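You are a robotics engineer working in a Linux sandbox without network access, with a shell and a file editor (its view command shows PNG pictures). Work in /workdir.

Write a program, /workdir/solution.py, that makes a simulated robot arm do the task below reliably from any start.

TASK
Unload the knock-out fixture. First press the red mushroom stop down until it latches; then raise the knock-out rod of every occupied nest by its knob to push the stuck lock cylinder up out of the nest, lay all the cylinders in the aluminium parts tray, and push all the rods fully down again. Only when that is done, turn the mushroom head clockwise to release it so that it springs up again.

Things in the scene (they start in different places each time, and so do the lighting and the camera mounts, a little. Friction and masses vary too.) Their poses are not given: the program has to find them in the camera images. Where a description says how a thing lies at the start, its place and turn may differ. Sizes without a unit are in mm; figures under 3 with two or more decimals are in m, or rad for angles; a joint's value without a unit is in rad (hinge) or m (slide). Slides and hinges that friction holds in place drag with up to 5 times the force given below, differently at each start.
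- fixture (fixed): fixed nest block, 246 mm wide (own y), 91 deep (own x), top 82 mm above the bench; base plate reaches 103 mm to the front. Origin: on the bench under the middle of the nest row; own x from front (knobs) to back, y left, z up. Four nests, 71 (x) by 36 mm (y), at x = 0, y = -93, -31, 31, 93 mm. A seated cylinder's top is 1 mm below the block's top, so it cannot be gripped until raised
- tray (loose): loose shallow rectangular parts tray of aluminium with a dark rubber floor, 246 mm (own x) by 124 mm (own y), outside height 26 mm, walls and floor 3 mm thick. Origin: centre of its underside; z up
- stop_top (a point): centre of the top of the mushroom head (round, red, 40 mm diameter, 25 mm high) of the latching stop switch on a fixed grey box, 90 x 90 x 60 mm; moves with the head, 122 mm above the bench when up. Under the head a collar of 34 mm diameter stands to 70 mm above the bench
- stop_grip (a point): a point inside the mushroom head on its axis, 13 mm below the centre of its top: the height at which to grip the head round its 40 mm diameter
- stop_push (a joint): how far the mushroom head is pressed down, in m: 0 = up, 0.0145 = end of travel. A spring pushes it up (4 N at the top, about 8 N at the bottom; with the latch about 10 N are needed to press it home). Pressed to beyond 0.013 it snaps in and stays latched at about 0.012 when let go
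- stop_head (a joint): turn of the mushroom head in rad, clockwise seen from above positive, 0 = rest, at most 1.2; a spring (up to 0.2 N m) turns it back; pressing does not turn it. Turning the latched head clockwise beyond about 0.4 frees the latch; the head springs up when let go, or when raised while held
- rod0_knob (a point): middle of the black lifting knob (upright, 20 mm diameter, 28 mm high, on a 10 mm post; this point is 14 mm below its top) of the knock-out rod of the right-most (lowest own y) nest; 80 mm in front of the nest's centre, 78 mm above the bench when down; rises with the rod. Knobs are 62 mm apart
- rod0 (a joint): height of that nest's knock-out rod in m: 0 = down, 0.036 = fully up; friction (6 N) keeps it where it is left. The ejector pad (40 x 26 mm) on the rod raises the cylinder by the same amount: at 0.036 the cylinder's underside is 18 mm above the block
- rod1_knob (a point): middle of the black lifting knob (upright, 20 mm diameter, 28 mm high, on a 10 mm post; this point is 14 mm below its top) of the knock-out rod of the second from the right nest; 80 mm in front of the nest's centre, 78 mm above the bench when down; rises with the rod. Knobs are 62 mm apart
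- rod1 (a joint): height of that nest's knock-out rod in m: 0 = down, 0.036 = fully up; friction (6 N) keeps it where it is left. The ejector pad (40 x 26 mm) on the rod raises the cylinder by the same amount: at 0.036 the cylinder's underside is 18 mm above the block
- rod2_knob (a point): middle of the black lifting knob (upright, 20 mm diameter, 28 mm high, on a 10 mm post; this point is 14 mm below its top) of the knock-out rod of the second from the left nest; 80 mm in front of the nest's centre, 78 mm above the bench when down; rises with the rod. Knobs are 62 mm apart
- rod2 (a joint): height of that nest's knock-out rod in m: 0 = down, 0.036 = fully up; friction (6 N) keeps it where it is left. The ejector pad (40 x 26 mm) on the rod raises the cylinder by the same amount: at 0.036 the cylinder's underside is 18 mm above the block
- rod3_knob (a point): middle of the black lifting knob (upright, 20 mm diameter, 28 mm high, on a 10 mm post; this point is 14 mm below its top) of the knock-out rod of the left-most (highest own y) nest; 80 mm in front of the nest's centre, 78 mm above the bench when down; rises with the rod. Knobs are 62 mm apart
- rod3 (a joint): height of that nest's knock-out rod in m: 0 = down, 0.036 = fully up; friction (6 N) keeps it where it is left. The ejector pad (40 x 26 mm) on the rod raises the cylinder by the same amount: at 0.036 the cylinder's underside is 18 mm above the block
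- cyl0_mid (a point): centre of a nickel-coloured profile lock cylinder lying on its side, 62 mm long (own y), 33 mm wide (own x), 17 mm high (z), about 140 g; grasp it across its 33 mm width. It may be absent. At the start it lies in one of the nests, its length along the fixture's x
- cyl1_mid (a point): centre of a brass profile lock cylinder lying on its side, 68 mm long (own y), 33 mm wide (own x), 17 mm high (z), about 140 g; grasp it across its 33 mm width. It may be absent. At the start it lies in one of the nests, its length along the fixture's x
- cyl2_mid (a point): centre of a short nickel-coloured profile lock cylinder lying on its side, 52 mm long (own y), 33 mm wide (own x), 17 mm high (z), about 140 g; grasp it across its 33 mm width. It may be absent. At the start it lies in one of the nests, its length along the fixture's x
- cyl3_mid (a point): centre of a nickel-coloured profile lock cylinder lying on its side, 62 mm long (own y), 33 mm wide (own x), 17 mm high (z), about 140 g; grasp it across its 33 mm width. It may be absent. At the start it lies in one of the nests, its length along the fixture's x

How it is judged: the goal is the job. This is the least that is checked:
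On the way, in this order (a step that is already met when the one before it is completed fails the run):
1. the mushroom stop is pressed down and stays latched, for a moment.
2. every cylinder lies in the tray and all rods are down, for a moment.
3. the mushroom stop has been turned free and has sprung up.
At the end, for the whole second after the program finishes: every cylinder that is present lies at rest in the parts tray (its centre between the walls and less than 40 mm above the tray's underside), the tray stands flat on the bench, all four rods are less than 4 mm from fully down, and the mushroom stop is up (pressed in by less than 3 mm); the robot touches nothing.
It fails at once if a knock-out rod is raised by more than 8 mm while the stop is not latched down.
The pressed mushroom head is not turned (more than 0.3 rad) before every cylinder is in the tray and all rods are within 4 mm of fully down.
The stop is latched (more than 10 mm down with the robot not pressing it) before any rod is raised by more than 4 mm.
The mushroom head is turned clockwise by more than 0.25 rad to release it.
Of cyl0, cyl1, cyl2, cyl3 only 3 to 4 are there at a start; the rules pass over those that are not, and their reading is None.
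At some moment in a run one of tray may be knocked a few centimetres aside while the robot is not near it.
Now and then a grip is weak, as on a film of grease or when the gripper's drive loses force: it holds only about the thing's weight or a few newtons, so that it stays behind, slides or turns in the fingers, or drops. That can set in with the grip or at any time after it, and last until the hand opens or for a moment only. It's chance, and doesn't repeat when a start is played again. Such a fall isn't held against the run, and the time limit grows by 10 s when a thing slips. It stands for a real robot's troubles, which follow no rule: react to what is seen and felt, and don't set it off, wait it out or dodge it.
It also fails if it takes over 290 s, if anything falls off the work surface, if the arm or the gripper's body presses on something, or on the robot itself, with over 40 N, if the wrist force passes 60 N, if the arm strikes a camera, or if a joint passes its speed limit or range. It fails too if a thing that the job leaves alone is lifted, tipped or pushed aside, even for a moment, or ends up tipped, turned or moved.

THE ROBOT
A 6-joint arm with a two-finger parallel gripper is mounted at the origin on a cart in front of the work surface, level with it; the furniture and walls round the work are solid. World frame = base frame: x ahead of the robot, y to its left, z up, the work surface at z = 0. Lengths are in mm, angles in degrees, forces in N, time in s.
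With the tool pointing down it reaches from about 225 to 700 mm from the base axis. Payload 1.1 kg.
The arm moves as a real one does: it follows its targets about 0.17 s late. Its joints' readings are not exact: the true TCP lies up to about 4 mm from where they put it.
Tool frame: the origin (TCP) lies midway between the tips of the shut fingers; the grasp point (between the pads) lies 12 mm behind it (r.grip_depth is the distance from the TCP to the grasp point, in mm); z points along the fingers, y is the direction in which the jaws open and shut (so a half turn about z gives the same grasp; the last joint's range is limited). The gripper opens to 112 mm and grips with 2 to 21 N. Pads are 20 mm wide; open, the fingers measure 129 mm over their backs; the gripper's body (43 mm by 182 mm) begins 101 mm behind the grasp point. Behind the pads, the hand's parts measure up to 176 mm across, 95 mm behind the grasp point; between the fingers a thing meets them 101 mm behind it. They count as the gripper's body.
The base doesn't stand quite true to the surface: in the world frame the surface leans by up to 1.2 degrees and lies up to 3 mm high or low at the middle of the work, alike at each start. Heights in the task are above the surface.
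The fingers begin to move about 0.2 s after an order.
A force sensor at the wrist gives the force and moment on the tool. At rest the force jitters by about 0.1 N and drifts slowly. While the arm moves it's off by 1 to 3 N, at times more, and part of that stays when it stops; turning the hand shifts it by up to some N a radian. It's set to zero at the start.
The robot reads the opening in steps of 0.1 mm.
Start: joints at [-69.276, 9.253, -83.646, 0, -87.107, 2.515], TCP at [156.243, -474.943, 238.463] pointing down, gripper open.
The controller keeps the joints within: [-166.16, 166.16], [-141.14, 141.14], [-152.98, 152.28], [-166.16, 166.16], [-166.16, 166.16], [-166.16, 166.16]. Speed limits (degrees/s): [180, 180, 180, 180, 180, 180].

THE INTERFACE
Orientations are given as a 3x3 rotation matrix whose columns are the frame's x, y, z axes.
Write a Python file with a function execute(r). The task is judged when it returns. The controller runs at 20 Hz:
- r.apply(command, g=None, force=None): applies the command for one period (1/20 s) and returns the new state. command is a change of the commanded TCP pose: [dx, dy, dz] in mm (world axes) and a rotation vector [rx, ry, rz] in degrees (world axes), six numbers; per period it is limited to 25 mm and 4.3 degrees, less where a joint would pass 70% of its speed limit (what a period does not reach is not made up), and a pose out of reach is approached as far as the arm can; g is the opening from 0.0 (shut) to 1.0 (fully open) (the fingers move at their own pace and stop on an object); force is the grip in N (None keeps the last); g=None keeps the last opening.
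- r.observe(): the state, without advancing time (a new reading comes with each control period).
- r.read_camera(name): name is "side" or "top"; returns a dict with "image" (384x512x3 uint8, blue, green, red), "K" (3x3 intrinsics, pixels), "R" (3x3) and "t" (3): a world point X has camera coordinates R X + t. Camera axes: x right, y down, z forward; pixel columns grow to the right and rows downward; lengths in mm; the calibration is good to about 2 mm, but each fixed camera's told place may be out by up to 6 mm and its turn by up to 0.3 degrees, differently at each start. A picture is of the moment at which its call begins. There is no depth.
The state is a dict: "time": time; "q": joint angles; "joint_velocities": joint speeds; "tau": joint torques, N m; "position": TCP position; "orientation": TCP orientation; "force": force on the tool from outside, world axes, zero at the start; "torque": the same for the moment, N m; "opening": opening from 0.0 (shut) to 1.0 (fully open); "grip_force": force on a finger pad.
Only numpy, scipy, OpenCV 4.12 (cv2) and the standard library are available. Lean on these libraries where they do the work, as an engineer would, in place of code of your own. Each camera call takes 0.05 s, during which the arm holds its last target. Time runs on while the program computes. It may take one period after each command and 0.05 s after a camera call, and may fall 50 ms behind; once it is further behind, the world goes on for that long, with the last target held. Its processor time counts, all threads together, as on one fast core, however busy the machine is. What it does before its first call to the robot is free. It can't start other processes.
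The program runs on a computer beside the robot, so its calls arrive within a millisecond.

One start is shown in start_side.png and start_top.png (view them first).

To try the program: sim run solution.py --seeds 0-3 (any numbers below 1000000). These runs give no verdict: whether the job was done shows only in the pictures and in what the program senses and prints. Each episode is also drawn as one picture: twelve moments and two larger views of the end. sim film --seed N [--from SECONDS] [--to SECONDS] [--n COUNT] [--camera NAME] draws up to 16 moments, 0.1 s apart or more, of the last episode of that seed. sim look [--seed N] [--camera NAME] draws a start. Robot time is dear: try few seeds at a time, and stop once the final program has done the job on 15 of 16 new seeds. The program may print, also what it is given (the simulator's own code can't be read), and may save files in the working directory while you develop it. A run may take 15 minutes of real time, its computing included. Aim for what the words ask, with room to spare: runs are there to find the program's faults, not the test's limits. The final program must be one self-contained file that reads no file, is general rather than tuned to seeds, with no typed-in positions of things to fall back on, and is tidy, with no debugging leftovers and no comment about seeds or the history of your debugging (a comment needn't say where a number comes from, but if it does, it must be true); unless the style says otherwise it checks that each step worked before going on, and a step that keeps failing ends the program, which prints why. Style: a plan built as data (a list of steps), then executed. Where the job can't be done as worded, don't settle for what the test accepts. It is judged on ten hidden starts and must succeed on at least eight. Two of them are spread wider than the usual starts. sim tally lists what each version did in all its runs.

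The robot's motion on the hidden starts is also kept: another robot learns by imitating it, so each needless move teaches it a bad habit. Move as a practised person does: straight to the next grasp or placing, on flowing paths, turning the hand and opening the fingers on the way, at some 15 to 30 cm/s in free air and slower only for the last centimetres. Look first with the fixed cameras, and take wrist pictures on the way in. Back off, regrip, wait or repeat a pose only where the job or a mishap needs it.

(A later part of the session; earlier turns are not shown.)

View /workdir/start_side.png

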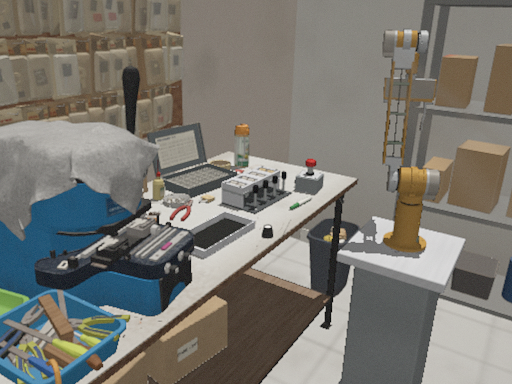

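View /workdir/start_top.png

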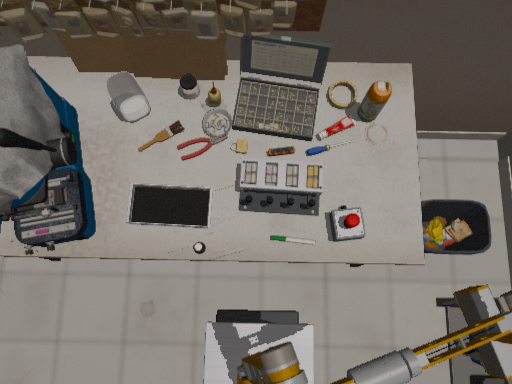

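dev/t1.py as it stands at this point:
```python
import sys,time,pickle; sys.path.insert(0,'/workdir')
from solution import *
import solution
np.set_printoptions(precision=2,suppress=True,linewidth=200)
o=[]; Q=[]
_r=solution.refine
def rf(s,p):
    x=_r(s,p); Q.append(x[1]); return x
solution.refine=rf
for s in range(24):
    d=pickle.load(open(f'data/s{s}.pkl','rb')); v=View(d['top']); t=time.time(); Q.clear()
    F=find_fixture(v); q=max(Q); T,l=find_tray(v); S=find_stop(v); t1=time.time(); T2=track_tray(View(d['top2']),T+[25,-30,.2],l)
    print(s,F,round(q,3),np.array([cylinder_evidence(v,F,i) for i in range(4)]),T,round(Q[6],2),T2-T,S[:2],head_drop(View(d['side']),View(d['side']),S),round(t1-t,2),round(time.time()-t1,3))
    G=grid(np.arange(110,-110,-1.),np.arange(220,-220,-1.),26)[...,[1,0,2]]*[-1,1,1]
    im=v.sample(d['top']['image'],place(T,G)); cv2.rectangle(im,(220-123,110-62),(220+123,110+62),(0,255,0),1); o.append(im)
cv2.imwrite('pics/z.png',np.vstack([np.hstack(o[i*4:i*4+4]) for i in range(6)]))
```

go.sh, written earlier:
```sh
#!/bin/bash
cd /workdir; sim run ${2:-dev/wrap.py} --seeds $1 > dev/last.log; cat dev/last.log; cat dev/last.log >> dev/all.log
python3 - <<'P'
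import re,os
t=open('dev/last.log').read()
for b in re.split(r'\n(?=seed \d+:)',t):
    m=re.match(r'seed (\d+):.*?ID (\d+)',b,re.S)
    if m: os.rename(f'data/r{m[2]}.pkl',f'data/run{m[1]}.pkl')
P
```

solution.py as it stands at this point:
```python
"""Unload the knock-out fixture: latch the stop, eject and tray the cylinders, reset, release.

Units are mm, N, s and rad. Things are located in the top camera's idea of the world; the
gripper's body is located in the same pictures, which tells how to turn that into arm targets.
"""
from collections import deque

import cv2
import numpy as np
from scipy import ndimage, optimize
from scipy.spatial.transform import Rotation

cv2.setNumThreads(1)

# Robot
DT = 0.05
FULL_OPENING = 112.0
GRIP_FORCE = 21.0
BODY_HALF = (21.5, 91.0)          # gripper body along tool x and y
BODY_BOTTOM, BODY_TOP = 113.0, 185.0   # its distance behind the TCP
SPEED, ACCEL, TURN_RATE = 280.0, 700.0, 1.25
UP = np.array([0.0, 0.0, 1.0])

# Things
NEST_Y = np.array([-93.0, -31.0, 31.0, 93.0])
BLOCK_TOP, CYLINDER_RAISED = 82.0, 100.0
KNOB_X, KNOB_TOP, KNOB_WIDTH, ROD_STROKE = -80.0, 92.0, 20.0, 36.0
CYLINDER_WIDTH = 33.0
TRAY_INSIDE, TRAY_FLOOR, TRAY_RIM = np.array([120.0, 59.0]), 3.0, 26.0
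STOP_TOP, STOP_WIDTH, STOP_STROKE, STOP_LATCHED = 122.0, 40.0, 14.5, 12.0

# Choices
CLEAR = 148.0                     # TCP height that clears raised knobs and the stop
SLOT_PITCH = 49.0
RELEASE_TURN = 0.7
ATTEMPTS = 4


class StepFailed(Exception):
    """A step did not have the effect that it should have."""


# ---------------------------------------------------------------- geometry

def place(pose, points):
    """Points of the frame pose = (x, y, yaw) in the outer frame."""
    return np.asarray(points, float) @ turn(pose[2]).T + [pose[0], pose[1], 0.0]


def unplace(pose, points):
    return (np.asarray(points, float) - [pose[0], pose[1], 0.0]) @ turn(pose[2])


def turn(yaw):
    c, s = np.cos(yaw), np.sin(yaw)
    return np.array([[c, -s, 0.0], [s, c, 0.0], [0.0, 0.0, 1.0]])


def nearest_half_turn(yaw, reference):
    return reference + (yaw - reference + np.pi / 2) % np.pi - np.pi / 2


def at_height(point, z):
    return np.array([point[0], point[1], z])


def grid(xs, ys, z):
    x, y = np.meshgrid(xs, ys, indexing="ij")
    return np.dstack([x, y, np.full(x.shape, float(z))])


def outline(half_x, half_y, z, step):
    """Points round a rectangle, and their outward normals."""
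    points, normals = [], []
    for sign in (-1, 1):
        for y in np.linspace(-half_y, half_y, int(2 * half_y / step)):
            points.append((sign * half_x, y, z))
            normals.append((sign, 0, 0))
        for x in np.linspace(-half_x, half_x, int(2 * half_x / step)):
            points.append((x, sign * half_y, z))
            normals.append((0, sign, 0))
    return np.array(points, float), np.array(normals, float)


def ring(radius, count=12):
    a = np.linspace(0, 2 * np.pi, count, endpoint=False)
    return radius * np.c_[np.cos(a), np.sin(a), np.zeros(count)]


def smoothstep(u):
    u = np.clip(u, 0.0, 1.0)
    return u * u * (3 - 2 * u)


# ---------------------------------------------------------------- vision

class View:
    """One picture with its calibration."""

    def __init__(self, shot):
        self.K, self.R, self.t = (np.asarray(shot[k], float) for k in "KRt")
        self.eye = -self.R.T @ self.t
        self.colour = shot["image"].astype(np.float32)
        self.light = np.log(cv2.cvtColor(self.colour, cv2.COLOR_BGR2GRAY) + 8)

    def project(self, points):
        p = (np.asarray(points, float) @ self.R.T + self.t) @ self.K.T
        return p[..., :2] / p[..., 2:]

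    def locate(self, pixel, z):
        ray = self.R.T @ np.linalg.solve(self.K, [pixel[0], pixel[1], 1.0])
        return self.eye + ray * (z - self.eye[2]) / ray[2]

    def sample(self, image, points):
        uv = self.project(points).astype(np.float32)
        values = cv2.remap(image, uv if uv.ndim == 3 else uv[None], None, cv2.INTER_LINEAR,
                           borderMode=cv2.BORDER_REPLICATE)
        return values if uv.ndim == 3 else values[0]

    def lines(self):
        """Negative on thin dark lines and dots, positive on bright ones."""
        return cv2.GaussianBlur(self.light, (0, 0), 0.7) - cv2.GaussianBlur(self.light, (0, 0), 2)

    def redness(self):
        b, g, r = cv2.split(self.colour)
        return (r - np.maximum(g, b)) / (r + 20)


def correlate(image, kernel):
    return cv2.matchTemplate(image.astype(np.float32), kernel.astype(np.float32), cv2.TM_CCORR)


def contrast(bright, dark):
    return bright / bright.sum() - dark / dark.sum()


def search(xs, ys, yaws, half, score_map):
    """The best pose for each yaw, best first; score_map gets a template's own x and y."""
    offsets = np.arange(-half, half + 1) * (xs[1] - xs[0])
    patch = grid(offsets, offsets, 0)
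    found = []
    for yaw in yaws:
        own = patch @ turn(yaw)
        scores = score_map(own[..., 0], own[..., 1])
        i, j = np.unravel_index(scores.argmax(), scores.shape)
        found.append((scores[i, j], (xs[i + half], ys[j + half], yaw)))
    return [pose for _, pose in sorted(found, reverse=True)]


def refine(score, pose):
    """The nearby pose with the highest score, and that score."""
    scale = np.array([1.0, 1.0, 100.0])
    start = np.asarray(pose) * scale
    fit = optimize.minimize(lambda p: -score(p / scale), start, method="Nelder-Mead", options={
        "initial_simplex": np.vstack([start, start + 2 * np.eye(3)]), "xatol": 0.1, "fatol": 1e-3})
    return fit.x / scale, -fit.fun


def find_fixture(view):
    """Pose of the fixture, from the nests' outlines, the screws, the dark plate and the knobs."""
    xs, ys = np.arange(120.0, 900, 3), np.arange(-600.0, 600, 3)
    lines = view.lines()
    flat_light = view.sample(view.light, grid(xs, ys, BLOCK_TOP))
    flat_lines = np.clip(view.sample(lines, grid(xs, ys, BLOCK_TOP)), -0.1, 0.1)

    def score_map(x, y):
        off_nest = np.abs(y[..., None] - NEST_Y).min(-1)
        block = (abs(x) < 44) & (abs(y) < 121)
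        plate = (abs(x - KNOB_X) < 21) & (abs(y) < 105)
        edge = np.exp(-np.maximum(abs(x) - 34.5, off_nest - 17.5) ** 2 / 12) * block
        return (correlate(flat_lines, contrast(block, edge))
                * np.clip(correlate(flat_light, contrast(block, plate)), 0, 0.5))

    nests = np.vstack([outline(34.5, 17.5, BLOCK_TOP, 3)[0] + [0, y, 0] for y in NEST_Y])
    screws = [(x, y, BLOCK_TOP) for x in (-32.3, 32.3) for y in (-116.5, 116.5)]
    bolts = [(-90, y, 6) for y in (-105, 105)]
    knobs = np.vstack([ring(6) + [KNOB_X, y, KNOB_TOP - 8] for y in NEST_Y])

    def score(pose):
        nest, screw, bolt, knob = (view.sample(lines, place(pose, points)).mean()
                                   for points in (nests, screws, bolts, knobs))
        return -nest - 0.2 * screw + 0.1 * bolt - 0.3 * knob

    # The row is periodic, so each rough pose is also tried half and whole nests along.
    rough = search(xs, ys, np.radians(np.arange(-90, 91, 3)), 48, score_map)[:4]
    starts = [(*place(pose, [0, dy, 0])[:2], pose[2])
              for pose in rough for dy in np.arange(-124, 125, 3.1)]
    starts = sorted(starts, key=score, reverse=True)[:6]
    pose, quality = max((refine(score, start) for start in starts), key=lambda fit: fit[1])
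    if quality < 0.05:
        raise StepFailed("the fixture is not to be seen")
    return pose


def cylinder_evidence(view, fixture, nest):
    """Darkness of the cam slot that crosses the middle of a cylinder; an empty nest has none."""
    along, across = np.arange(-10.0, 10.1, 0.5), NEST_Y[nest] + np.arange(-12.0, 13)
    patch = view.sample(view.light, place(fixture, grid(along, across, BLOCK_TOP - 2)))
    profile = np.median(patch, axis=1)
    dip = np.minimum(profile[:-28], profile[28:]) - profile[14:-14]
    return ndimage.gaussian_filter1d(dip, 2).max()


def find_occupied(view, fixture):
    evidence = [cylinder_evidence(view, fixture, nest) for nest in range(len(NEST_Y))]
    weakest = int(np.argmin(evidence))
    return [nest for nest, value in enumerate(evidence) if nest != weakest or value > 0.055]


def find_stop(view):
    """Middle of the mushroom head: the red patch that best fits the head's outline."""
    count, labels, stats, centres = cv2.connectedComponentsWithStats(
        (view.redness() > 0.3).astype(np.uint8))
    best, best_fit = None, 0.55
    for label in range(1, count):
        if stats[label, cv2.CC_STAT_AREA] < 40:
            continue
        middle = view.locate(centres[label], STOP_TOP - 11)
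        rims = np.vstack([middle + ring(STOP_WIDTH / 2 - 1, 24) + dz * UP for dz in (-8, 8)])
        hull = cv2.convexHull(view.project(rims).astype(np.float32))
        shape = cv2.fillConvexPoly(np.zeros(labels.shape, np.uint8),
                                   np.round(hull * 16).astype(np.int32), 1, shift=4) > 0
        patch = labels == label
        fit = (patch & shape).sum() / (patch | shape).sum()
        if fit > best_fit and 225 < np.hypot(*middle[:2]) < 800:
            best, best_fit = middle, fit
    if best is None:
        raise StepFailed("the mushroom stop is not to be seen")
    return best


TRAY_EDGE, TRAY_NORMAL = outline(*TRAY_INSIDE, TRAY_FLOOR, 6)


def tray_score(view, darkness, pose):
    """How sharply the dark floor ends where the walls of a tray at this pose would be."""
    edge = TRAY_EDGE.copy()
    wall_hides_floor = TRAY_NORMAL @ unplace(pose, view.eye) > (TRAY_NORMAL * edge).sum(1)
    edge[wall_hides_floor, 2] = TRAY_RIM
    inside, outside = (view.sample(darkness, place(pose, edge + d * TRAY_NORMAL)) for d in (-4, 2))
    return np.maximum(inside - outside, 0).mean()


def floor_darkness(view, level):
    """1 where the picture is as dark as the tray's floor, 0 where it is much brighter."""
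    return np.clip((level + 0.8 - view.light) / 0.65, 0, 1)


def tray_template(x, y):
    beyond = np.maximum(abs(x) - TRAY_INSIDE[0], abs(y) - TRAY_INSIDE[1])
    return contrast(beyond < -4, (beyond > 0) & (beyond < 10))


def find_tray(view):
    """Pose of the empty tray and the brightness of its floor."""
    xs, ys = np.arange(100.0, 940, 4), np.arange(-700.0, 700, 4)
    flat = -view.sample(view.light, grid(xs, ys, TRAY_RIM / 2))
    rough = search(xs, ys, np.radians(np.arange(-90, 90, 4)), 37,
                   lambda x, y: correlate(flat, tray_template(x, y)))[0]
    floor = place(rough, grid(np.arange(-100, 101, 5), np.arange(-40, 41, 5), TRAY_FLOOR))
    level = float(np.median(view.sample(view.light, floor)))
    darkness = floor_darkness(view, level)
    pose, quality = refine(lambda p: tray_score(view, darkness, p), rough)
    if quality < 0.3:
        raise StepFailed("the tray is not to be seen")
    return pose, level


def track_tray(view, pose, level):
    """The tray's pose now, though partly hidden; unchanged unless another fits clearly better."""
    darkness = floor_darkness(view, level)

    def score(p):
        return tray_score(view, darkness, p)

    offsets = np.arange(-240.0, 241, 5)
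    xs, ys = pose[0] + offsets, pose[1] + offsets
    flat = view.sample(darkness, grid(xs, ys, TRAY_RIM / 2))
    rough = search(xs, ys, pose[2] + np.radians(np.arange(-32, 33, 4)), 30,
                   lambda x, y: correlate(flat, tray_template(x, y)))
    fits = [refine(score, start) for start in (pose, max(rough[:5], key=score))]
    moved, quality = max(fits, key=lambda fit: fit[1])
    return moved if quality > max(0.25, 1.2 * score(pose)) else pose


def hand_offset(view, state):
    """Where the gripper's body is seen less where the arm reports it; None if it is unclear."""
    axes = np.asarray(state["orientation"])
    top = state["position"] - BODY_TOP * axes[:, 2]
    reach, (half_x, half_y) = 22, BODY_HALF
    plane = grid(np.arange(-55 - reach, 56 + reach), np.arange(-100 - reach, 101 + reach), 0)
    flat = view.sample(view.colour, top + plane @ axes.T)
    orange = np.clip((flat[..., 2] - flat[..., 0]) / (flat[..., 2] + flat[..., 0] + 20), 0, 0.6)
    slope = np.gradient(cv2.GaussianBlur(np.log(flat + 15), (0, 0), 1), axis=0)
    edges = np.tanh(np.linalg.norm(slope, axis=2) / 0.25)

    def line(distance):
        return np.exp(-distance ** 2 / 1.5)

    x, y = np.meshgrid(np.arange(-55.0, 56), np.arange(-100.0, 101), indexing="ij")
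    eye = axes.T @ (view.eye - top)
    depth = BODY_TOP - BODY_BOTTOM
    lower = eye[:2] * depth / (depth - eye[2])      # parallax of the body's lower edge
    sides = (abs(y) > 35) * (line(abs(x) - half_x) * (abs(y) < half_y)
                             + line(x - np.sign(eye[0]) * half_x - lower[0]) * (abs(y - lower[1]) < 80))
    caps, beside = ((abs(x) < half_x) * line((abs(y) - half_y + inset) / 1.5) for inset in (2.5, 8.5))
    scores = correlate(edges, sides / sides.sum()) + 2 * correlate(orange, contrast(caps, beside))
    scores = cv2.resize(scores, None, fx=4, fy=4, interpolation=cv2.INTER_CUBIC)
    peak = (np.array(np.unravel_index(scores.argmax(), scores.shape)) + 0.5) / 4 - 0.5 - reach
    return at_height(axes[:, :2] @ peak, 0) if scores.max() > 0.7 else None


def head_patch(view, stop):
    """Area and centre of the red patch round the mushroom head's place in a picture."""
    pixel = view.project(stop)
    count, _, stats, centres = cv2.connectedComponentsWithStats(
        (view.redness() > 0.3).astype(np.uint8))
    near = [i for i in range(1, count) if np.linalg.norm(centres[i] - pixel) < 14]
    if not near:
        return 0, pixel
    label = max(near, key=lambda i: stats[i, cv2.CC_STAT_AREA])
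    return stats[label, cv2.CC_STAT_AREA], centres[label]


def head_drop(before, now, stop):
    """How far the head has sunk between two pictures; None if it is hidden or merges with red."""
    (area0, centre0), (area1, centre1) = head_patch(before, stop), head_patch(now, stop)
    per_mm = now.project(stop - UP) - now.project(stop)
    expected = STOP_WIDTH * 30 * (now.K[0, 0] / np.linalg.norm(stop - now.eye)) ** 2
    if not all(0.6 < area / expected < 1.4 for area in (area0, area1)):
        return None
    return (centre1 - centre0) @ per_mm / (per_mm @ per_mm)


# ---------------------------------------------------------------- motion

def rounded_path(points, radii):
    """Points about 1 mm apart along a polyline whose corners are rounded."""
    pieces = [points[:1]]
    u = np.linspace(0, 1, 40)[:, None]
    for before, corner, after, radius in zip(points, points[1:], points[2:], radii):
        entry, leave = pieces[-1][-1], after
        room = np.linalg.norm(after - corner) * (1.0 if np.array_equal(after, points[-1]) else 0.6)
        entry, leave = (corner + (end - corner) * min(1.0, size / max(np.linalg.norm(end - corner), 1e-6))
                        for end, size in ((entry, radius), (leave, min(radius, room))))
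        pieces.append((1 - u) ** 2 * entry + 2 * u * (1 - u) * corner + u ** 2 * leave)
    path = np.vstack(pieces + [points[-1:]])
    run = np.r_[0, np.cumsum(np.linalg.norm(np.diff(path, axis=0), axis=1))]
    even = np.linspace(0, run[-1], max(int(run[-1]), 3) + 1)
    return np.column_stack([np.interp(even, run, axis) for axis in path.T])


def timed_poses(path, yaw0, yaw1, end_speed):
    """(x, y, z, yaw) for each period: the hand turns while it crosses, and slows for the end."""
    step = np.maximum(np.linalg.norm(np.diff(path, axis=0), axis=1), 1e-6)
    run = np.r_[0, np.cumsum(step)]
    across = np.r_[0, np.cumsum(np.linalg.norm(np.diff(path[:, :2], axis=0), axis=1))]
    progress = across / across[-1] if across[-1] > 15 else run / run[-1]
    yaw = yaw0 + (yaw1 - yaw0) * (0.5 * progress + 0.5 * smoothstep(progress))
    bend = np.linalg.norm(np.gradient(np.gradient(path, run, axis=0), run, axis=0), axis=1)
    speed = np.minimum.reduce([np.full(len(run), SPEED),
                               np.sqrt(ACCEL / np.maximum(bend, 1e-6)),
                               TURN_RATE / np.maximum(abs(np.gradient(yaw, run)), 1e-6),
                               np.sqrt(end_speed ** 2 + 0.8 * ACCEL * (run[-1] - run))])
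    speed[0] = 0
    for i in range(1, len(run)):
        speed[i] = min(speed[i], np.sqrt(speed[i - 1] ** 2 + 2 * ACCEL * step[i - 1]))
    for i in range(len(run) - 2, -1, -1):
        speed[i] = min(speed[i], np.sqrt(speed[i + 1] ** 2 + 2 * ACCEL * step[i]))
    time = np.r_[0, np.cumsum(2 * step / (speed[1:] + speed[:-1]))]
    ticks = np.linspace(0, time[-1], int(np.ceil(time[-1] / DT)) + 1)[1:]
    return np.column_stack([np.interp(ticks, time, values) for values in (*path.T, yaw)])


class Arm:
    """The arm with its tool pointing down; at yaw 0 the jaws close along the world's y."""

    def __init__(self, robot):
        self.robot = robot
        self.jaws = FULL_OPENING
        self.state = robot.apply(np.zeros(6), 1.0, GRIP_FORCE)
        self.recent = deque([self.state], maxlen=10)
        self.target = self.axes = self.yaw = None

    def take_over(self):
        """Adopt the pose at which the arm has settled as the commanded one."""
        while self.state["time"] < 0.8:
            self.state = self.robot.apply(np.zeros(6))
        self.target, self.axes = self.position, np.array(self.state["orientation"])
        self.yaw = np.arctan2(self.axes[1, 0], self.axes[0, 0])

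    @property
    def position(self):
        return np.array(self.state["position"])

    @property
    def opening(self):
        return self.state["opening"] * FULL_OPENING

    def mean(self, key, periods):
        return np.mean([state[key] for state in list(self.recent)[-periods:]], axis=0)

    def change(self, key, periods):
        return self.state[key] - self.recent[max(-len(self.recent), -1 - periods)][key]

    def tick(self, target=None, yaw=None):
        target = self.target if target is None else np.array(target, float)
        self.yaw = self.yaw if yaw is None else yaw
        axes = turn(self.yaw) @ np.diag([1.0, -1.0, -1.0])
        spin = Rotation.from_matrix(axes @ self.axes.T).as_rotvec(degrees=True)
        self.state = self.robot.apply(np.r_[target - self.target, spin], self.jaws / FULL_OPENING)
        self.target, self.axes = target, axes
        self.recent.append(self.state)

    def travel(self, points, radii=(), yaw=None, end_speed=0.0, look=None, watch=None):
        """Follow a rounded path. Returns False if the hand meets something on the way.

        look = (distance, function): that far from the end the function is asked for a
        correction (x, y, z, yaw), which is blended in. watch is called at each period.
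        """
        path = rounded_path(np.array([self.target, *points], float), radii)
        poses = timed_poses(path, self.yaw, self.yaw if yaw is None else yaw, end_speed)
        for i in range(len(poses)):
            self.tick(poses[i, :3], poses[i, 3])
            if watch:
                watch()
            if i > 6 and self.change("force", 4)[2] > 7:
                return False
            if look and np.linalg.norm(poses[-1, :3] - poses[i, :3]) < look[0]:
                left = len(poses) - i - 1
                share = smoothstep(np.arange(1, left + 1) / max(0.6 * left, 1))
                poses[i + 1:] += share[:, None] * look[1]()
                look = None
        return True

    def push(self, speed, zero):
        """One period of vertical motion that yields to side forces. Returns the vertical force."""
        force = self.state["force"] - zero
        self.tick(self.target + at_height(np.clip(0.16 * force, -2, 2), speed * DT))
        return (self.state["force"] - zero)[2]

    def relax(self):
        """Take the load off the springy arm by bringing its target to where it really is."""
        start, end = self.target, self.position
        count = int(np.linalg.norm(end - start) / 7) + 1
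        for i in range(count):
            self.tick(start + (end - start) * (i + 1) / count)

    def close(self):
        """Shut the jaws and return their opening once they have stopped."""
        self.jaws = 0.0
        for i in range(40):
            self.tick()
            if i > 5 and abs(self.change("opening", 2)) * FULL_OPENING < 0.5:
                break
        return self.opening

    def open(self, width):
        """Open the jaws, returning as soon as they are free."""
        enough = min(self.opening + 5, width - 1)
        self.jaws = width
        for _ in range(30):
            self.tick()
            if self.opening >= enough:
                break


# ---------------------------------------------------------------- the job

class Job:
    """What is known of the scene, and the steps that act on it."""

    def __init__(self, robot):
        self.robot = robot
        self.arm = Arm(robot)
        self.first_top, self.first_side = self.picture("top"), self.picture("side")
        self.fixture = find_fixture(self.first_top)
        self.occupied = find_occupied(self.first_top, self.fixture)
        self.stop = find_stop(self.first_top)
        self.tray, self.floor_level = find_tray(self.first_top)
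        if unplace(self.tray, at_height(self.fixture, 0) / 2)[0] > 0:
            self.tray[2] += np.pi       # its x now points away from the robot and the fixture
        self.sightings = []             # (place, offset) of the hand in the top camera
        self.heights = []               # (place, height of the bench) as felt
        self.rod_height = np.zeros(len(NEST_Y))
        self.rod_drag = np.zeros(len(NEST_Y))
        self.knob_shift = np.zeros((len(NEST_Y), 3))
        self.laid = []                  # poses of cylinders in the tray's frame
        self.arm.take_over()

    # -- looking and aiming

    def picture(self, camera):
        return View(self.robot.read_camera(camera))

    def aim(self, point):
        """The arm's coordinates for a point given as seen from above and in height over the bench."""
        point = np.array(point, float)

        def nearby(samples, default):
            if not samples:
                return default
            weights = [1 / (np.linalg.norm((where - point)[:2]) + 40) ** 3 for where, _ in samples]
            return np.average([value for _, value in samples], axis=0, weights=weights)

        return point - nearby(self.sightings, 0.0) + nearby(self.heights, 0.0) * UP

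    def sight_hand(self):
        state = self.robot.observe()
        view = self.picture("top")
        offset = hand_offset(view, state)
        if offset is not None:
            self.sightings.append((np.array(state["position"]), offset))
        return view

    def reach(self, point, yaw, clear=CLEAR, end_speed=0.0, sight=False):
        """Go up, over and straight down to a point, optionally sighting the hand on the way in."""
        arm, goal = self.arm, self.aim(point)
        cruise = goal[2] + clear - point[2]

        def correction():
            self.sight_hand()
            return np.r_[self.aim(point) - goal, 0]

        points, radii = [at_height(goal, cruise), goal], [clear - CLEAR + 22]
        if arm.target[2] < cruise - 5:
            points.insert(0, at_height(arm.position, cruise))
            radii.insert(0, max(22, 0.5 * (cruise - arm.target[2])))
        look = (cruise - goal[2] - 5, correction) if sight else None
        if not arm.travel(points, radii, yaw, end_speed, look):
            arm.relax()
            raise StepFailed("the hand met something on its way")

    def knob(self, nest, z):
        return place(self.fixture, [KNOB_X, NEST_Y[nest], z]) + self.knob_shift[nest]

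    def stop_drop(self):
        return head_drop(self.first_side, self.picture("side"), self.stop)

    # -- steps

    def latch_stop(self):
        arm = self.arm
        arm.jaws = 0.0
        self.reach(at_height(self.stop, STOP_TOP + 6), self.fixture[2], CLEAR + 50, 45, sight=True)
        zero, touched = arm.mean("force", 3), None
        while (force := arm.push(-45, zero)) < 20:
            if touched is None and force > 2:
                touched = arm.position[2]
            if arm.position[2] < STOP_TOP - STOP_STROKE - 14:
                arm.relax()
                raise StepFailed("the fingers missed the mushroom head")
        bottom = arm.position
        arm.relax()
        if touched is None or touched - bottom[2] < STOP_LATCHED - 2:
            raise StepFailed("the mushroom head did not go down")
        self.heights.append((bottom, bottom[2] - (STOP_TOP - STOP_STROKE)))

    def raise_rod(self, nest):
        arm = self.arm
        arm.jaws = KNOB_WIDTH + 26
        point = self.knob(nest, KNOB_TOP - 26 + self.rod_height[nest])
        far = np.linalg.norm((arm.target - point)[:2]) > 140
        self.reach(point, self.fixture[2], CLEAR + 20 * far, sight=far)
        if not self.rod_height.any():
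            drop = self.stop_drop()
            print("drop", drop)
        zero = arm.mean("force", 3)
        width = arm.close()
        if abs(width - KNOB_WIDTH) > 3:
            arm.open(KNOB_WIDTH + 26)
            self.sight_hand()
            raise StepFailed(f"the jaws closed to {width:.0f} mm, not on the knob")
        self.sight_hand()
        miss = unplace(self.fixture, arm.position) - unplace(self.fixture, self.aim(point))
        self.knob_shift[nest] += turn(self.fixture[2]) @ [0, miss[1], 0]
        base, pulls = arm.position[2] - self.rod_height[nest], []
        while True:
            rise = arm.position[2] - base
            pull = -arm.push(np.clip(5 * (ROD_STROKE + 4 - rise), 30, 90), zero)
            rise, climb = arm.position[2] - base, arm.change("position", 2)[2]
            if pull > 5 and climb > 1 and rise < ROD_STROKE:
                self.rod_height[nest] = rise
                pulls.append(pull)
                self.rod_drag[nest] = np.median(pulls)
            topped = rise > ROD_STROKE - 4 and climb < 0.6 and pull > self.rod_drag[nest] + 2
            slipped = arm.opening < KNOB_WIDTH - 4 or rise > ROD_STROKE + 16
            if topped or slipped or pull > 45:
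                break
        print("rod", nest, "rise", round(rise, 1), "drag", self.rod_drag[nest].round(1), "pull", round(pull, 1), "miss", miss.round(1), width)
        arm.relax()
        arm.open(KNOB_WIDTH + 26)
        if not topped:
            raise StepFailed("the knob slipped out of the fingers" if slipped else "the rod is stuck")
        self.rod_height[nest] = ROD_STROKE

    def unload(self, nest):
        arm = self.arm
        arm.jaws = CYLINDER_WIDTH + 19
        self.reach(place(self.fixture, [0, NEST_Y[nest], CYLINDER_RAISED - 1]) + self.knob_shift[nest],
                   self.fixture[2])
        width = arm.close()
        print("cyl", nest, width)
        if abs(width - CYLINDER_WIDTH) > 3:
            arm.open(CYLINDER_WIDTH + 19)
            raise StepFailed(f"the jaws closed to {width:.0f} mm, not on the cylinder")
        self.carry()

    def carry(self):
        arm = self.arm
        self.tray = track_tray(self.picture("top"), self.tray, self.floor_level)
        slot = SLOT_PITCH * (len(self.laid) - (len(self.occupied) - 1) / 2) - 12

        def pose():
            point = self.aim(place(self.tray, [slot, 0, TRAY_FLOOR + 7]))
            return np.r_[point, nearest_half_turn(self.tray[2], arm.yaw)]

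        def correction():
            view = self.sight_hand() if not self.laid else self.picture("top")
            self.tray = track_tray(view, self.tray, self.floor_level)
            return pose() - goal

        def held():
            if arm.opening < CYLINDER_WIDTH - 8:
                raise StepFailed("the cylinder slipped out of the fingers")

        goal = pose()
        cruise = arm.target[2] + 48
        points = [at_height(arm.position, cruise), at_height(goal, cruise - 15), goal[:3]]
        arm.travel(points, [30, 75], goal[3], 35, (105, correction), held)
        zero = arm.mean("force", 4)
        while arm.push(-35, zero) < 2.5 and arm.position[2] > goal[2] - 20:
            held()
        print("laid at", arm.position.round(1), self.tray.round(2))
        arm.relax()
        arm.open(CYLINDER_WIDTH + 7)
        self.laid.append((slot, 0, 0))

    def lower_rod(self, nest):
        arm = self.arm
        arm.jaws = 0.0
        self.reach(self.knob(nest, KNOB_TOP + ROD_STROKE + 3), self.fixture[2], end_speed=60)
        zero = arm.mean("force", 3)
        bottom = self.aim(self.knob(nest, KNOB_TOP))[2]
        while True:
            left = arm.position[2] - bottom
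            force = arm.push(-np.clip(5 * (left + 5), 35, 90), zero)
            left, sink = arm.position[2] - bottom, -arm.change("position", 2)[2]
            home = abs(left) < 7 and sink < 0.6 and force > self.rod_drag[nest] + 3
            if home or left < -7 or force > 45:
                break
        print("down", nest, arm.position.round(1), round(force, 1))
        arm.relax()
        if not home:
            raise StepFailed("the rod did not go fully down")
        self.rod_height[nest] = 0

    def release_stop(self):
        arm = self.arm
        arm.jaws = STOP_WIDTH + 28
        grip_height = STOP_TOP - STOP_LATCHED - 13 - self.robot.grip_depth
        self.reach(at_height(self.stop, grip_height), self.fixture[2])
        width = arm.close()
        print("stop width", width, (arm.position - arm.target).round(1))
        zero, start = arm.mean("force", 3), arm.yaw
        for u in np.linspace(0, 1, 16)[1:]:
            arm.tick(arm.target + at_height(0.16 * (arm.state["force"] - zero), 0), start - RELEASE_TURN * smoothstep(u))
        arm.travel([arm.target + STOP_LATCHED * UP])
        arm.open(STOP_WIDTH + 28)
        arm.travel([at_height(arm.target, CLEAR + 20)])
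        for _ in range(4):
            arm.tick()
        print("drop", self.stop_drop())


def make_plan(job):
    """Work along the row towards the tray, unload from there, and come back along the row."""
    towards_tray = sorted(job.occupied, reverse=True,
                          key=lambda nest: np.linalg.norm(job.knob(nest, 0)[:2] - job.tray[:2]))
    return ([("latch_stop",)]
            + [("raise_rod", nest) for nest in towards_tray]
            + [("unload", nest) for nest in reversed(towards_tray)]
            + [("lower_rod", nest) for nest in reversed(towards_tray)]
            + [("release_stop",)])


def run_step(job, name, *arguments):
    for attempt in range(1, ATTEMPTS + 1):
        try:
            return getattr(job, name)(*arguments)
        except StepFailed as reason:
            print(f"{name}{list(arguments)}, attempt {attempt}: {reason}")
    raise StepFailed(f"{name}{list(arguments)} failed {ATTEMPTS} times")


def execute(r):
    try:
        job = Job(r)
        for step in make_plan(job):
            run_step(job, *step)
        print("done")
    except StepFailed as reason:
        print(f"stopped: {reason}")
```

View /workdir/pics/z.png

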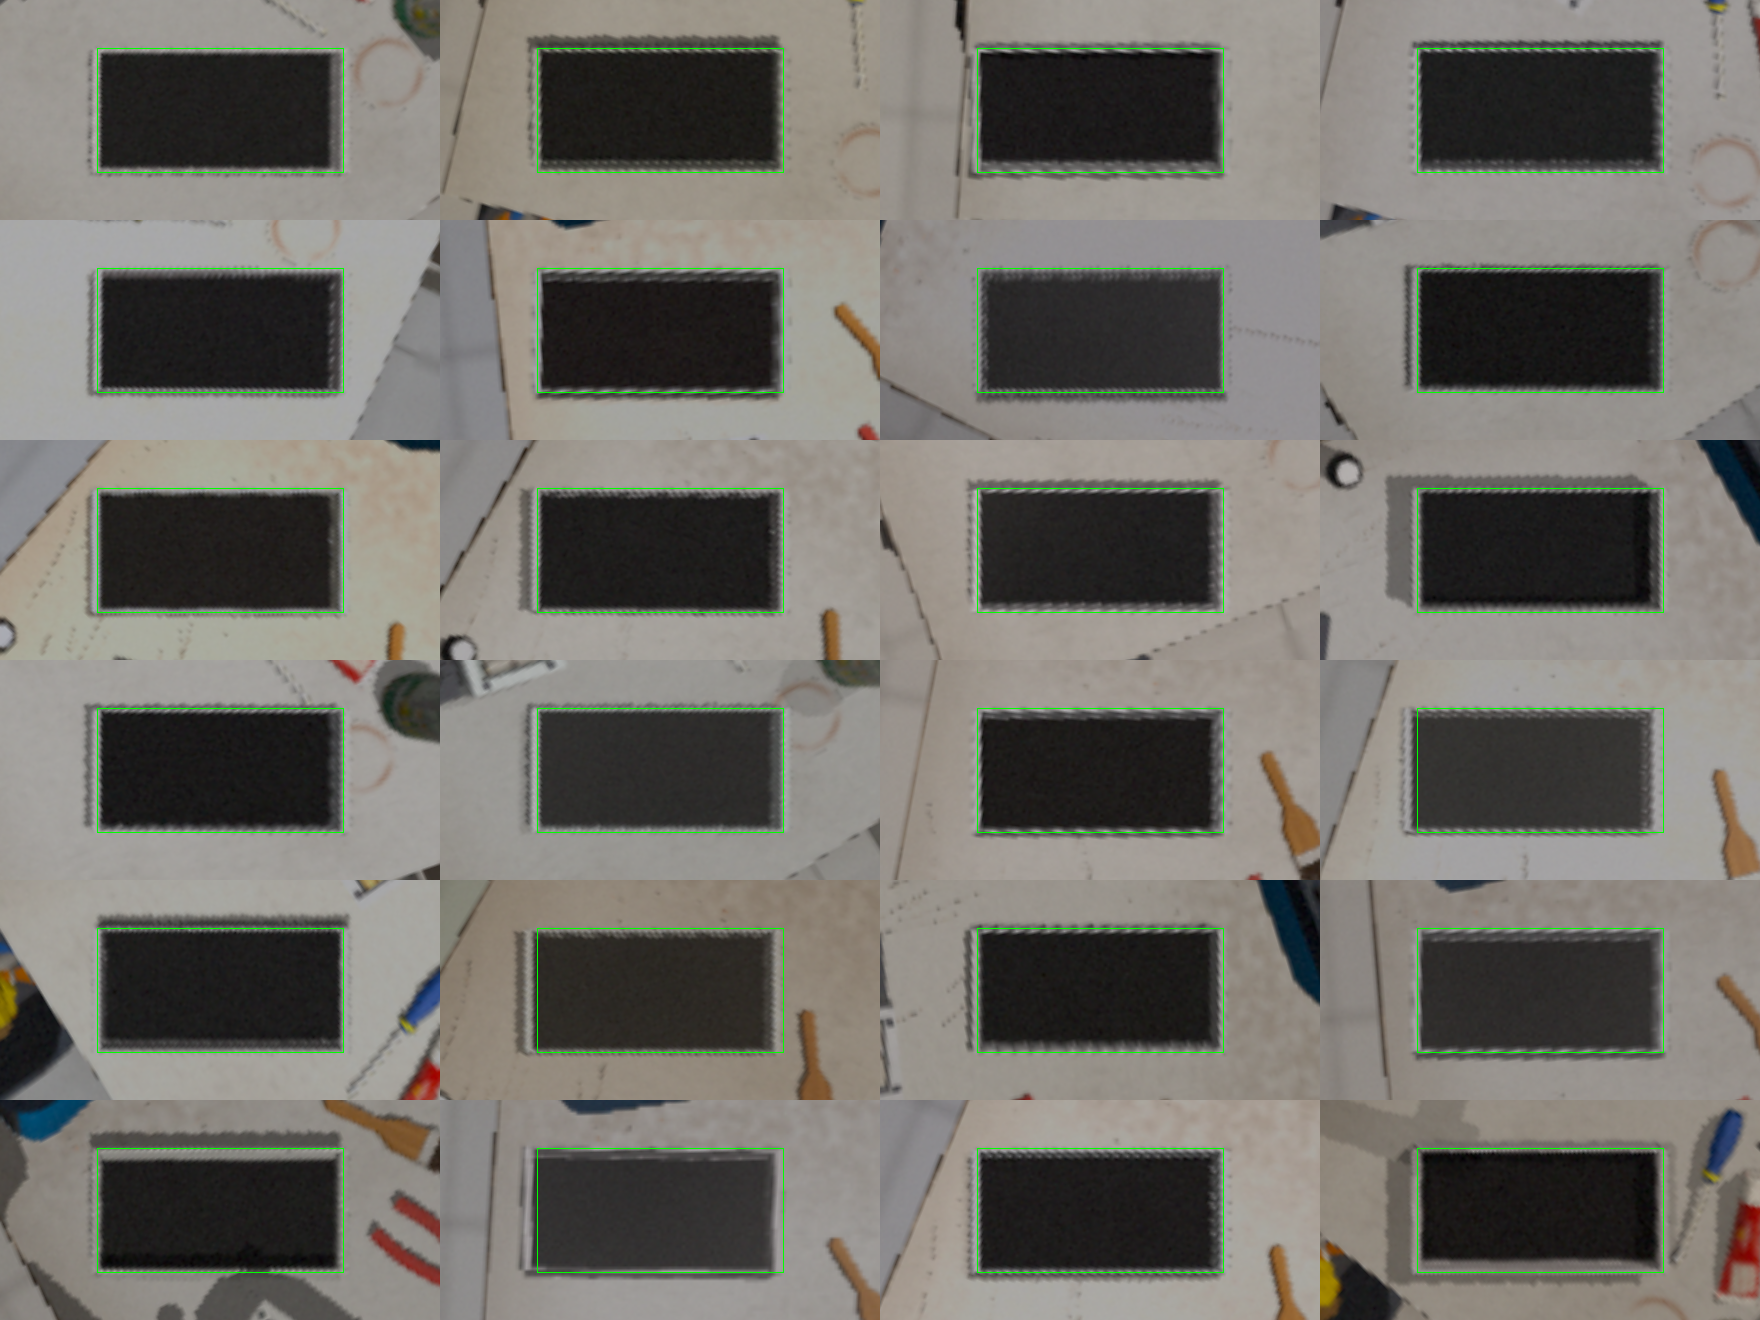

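```bash
cd /workdir; python3 - <<'E'
s=open('solution.py').read()
s=s.replace('''def floor_darkness(''','''def fit_tray(view, darkness, rough):
    """The best tray pose round a rough one, and its score."""
    def score(pose):
        return tray_score(view, darkness, pose)

    starts = [(*place(rough, [dx, dy, 0])[:2], rough[2] + dyaw)
              for dx in (-8, -4, 0, 4, 8) for dy in (-8, -4, 0, 4, 8) for dyaw in (-0.03, 0, 0.03)]
    return refine(score, max(starts, key=score))


def floor_darkness(''')
s=s.replace('''    darkness = floor_darkness(view, level)
    pose, quality = refine(lambda p: tray_score(view, darkness, p), rough)
''','''    pose, quality = fit_tray(view, floor_darkness(view, level), rough)
''')
s=s.replace('''    darkness = floor_darkness(view, level)

    def score(p):
        return tray_score(view, darkness, p)

''','''    darkness = floor_darkness(view, level)
''')
s=s.replace('''    fits = [refine(score, start) for start in (pose, max(rough[:5], key=score))]
    moved, quality = max(fits, key=lambda fit: fit[1])
    return moved if quality > max(0.25, 1.2 * score(pose)) else pose''','''    moved, quality = max((fit_tray(view, darkness, start) for start in (pose, rough[0])),
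                         key=lambda fit: fit[1])
    return moved if quality > max(0.25, 1.2 * tray_score(view, darkness, pose)) else pose''')
open('solution.py','w').write(s)
E
python3 dev/t1.py | cut -c50-; dev/go.sh 0-1
```

```text
22] [ 591.24 -286.93   -0.7 ] 0.87 [-0.02 -0.06  0.  ] [516.34 337.64] None 0.53 0.057
  ] [ 520.2  -350.6     0.22] 0.83 [ 0.03 -0.01 -0.  ] [406.45 405.87] 0.0 0.53 0.073
17] [ 471.79 -372.36    0.05] 0.86 [ 0.04  0.09 -0.  ] [513.83 239.41] 0.0 0.51 0.066
 0.21] [ 547.04 -355.02    0.25] 0.8 [-0.16 -0.14 -0.  ] [394.69 327.38] 0.0 0.52 0.062
24] [ 603.69 -324.18   -1.17] 0.81 [-0.   -0.07  0.  ] [437.29 301.22] 0.0 0.52 0.06
  0.13] [489.3  387.45  -0.12] 0.76 [ 0.02 -0.09 -0.  ] [ 566.6  -413.51] 0.0 0.5 0.078
 0.21] [475.17 268.09  -1.07] 0.63 [ 0.14 -0.14  0.  ] [ 450.75 -364.2 ] 0.0 0.52 0.058
2 ] [ 546.05 -321.91   -0.6 ] 0.85 [0.11 0.07 0.  ] [458.27 291.6 ] 0.0 0.53 0.056
 -0.  ] [485.46 335.68   0.68] 0.81 [-0.01 -0.08 -0.  ] [ 526.26 -363.18] 0.0 0.53 0.063
16] [500.78 356.79   0.55] 0.77 [ 0.01 -0.17 -0.  ] [ 501.28 -336.3 ] 0.0 0.53 0.051
2 0.21] [ 517.37 -373.6    -0.38] 0.87 [ 0.02 -0.02 -0.  ] [561.23 330.63] 0.0 0.52 0.061
3  0.22] [493.68 321.43   1.25] 0.84 [-0.05  0.02  0.  ] [ 408.95 -409.85] 0.0 0.54 0.059
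2 ] [ 608.68 -317.83   -0.4 ] 0.84 [ 0.1  -0.23 -0.  ] [429.77 261.49] 0.0 0.53 0.06
.2 ] [ 595.56 -331.16   -0.57] 0.79 [ 0.09 -0.07 -0.  ] [553.34 268.77] 0.0 0.53 0.058
.2 ] [507.16 352.19   0.18] 0.85 [-0.01  0.14 -0.  ] [ 558.84 -351.21] 0.0 0.52 0.06
.14] [491.81 333.41   0.35] 0.58 [ 0.06 -0.03  0.  ] [ 455.7  -283.35] 0.0 0.51 0.056
.25] [ 555.61 -346.11    0.97] 0.81 [-0.01  0.    0.  ] [501.98 328.79] 0.0 0.52 0.054
.18] [518.89 339.91   0.49] 0.7 [ 0.06  0.09 -0.  ] [ 501.98 -367.84] 0.0 0.52 0.062
.2 ] [546.89 342.49   1.42] 0.81 [ 0.03 -0.01 -0.  ] [ 496.95 -285.79] 0.0 0.51 0.058
7  0.22] [490.79 401.72  -0.08] 0.64 [ 0.12  0.08 -0.  ] [ 403.12 -416.37] 0.0 0.51 0.059
5  0.22] [521.29 346.06  -0.53] 0.87 [ 0.01 -0.03 -0.  ] [ 527.36 -288.76] 0.0 0.5 0.052
.18] [495.09 417.94   0.06] 0.57 [-0.09 -0.03  0.  ] [ 563.27 -371.51] 0.0 0.49 0.054
.16] [494.78 354.56   0.41] 0.8 [ 0.1  -0.05 -0.  ] [ 431.65 -257.67] 0.0 0.49 0.053
.17] [ 576.88 -341.49    0.65] 0.86 [ 0.04 -0.11 -0.  ] [412.97 401.24] 0.0 0.47 0.048
seed 0: ran (53.59 s, 0.24 s of it while the program computed)
  peaks (forces smoothed over 0.04 s; joint_speed as a share of its limit): {'wrist_N': 41.28, 'joint_speed': 0.43}
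  printed:
    drop None
    rod 3 rise 37.4 drag 15.6 pull 41.5 miss [-4.   2.   0.2] 19.45749103942652
    rod 2 rise 53.1 drag 15.8 pull 40.3 miss [-2.4  1.6  0.2] 19.45749103942652
    raise_rod[2], attempt 1: the knob slipped out of the fingers
    rod 2 rise 36.2 drag 15.8 pull 18.7 miss [-2.3  0.2  0.3] 19.45749103942652
    rod 0 rise 37.5 drag 15.7 pull 41.7 miss [-2.6  0.9  0.3] 19.45749103942652
    cyl 0 31.48845878136201
    laid at [ 537.4 -248.3    6.6] [ 591.2  -286.91   -0.7 ]
    cyl 2 31.48845878136201
    laid at [ 575.1 -279.8   20.1] [ 591.2  -286.91   -0.7 ]
    cyl 3 31.48845878136201
    laid at [ 612.9 -311.1   20.4] [ 591.2  -286.91   -0.7 ]
    down 0 [484.6 -40.3  96. ] 32.6
    down 2 [462.6  88.1  96. ] 24.7
    down 3 [460.4 152.2  95.1] 21.5
    stop width 39.21204301075268 [-2.2  1.9  0.3]
    drop None
    done
    sight [(493.0, 286.0, 5.8, 1.8), (464.0, 185.0, 5.7, 2.2), (450.0, 149.0, 3.5, 1.7), (457.0, 88.0, 4.0, 1.8), (458.0, 88.0, 4.0, 1.8), (470.0, -37.0, 3.7, 1.7), (539.0, -209.0, 5.1, 0.7)]
    heights [(510.5, 335.6, 0.1)]
    ID 285508
seed 1: ran (54.19 s, 0.14 s of it while the program computed)
  peaks (forces smoothed over 0.04 s; joint_speed as a share of its limit): {'wrist_N': 44.53, 'joint_speed': 0.42}
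  printed:
    drop 12.012415065147358
    rod 2 rise 37.3 drag 15.4 pull 45.9 miss [-1.5 -0.1  0.3] 19.45749103942652
    rod 1 rise 37.2 drag 16.5 pull 45.5 miss [-1.8 -0.1  0.3] 19.45749103942652
    rod 0 rise 37.3 drag 16.2 pull 42.5 miss [-1.5 -0.2  0.3] 19.45749103942652
    cyl 0 31.48845878136201
    laid at [ 462.6 -371.1    5.4] [ 5.2031e+02 -3.5072e+02  2.2000e-01]
    cyl 1 31.63698924731182
    laid at [ 510.  -362.9   16.6] [ 5.1973e+02 -3.5251e+02  2.3000e-01]
    cyl 2 31.339928315412184
    laid at [ 560.7 -352.6   20.3] [ 5.1973e+02 -3.5251e+02  2.3000e-01]
    down 0 [509.5 -77.8  82.6] 32.5
    lower_rod[0], attempt 1: the rod did not go fully down
    lower_rod[0], attempt 2: the hand met something on its way
    down 0 [486.9 -73.   90.1] 19.6
    down 1 [475.6 -11.7  89.3] 27.6
    down 2 [463.5  49.6  88.8] 30.1
    stop width 38.91498207885304 [-3.2  3.7  0.3]
    drop -0.002448072323019966
    done
    sight [(390.0, 352.0, -4.0, 9.2), (456.0, 89.0, -5.2, 7.5), (463.0, 49.0, -4.3, 7.9), (475.0, -12.0, -4.2, 8.5), (487.0, -73.0, -3.5, 8.9), (472.0, -339.0, -2.7, 8.5)]
    heights [(409.6, 397.3, -1.8)]
    ID 187149
seed 0 drawn, picture: /workdir/pics/film_31_0.png
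seed 1 drawn, picture: /workdir/pics/film_31_1.png
2 run
```

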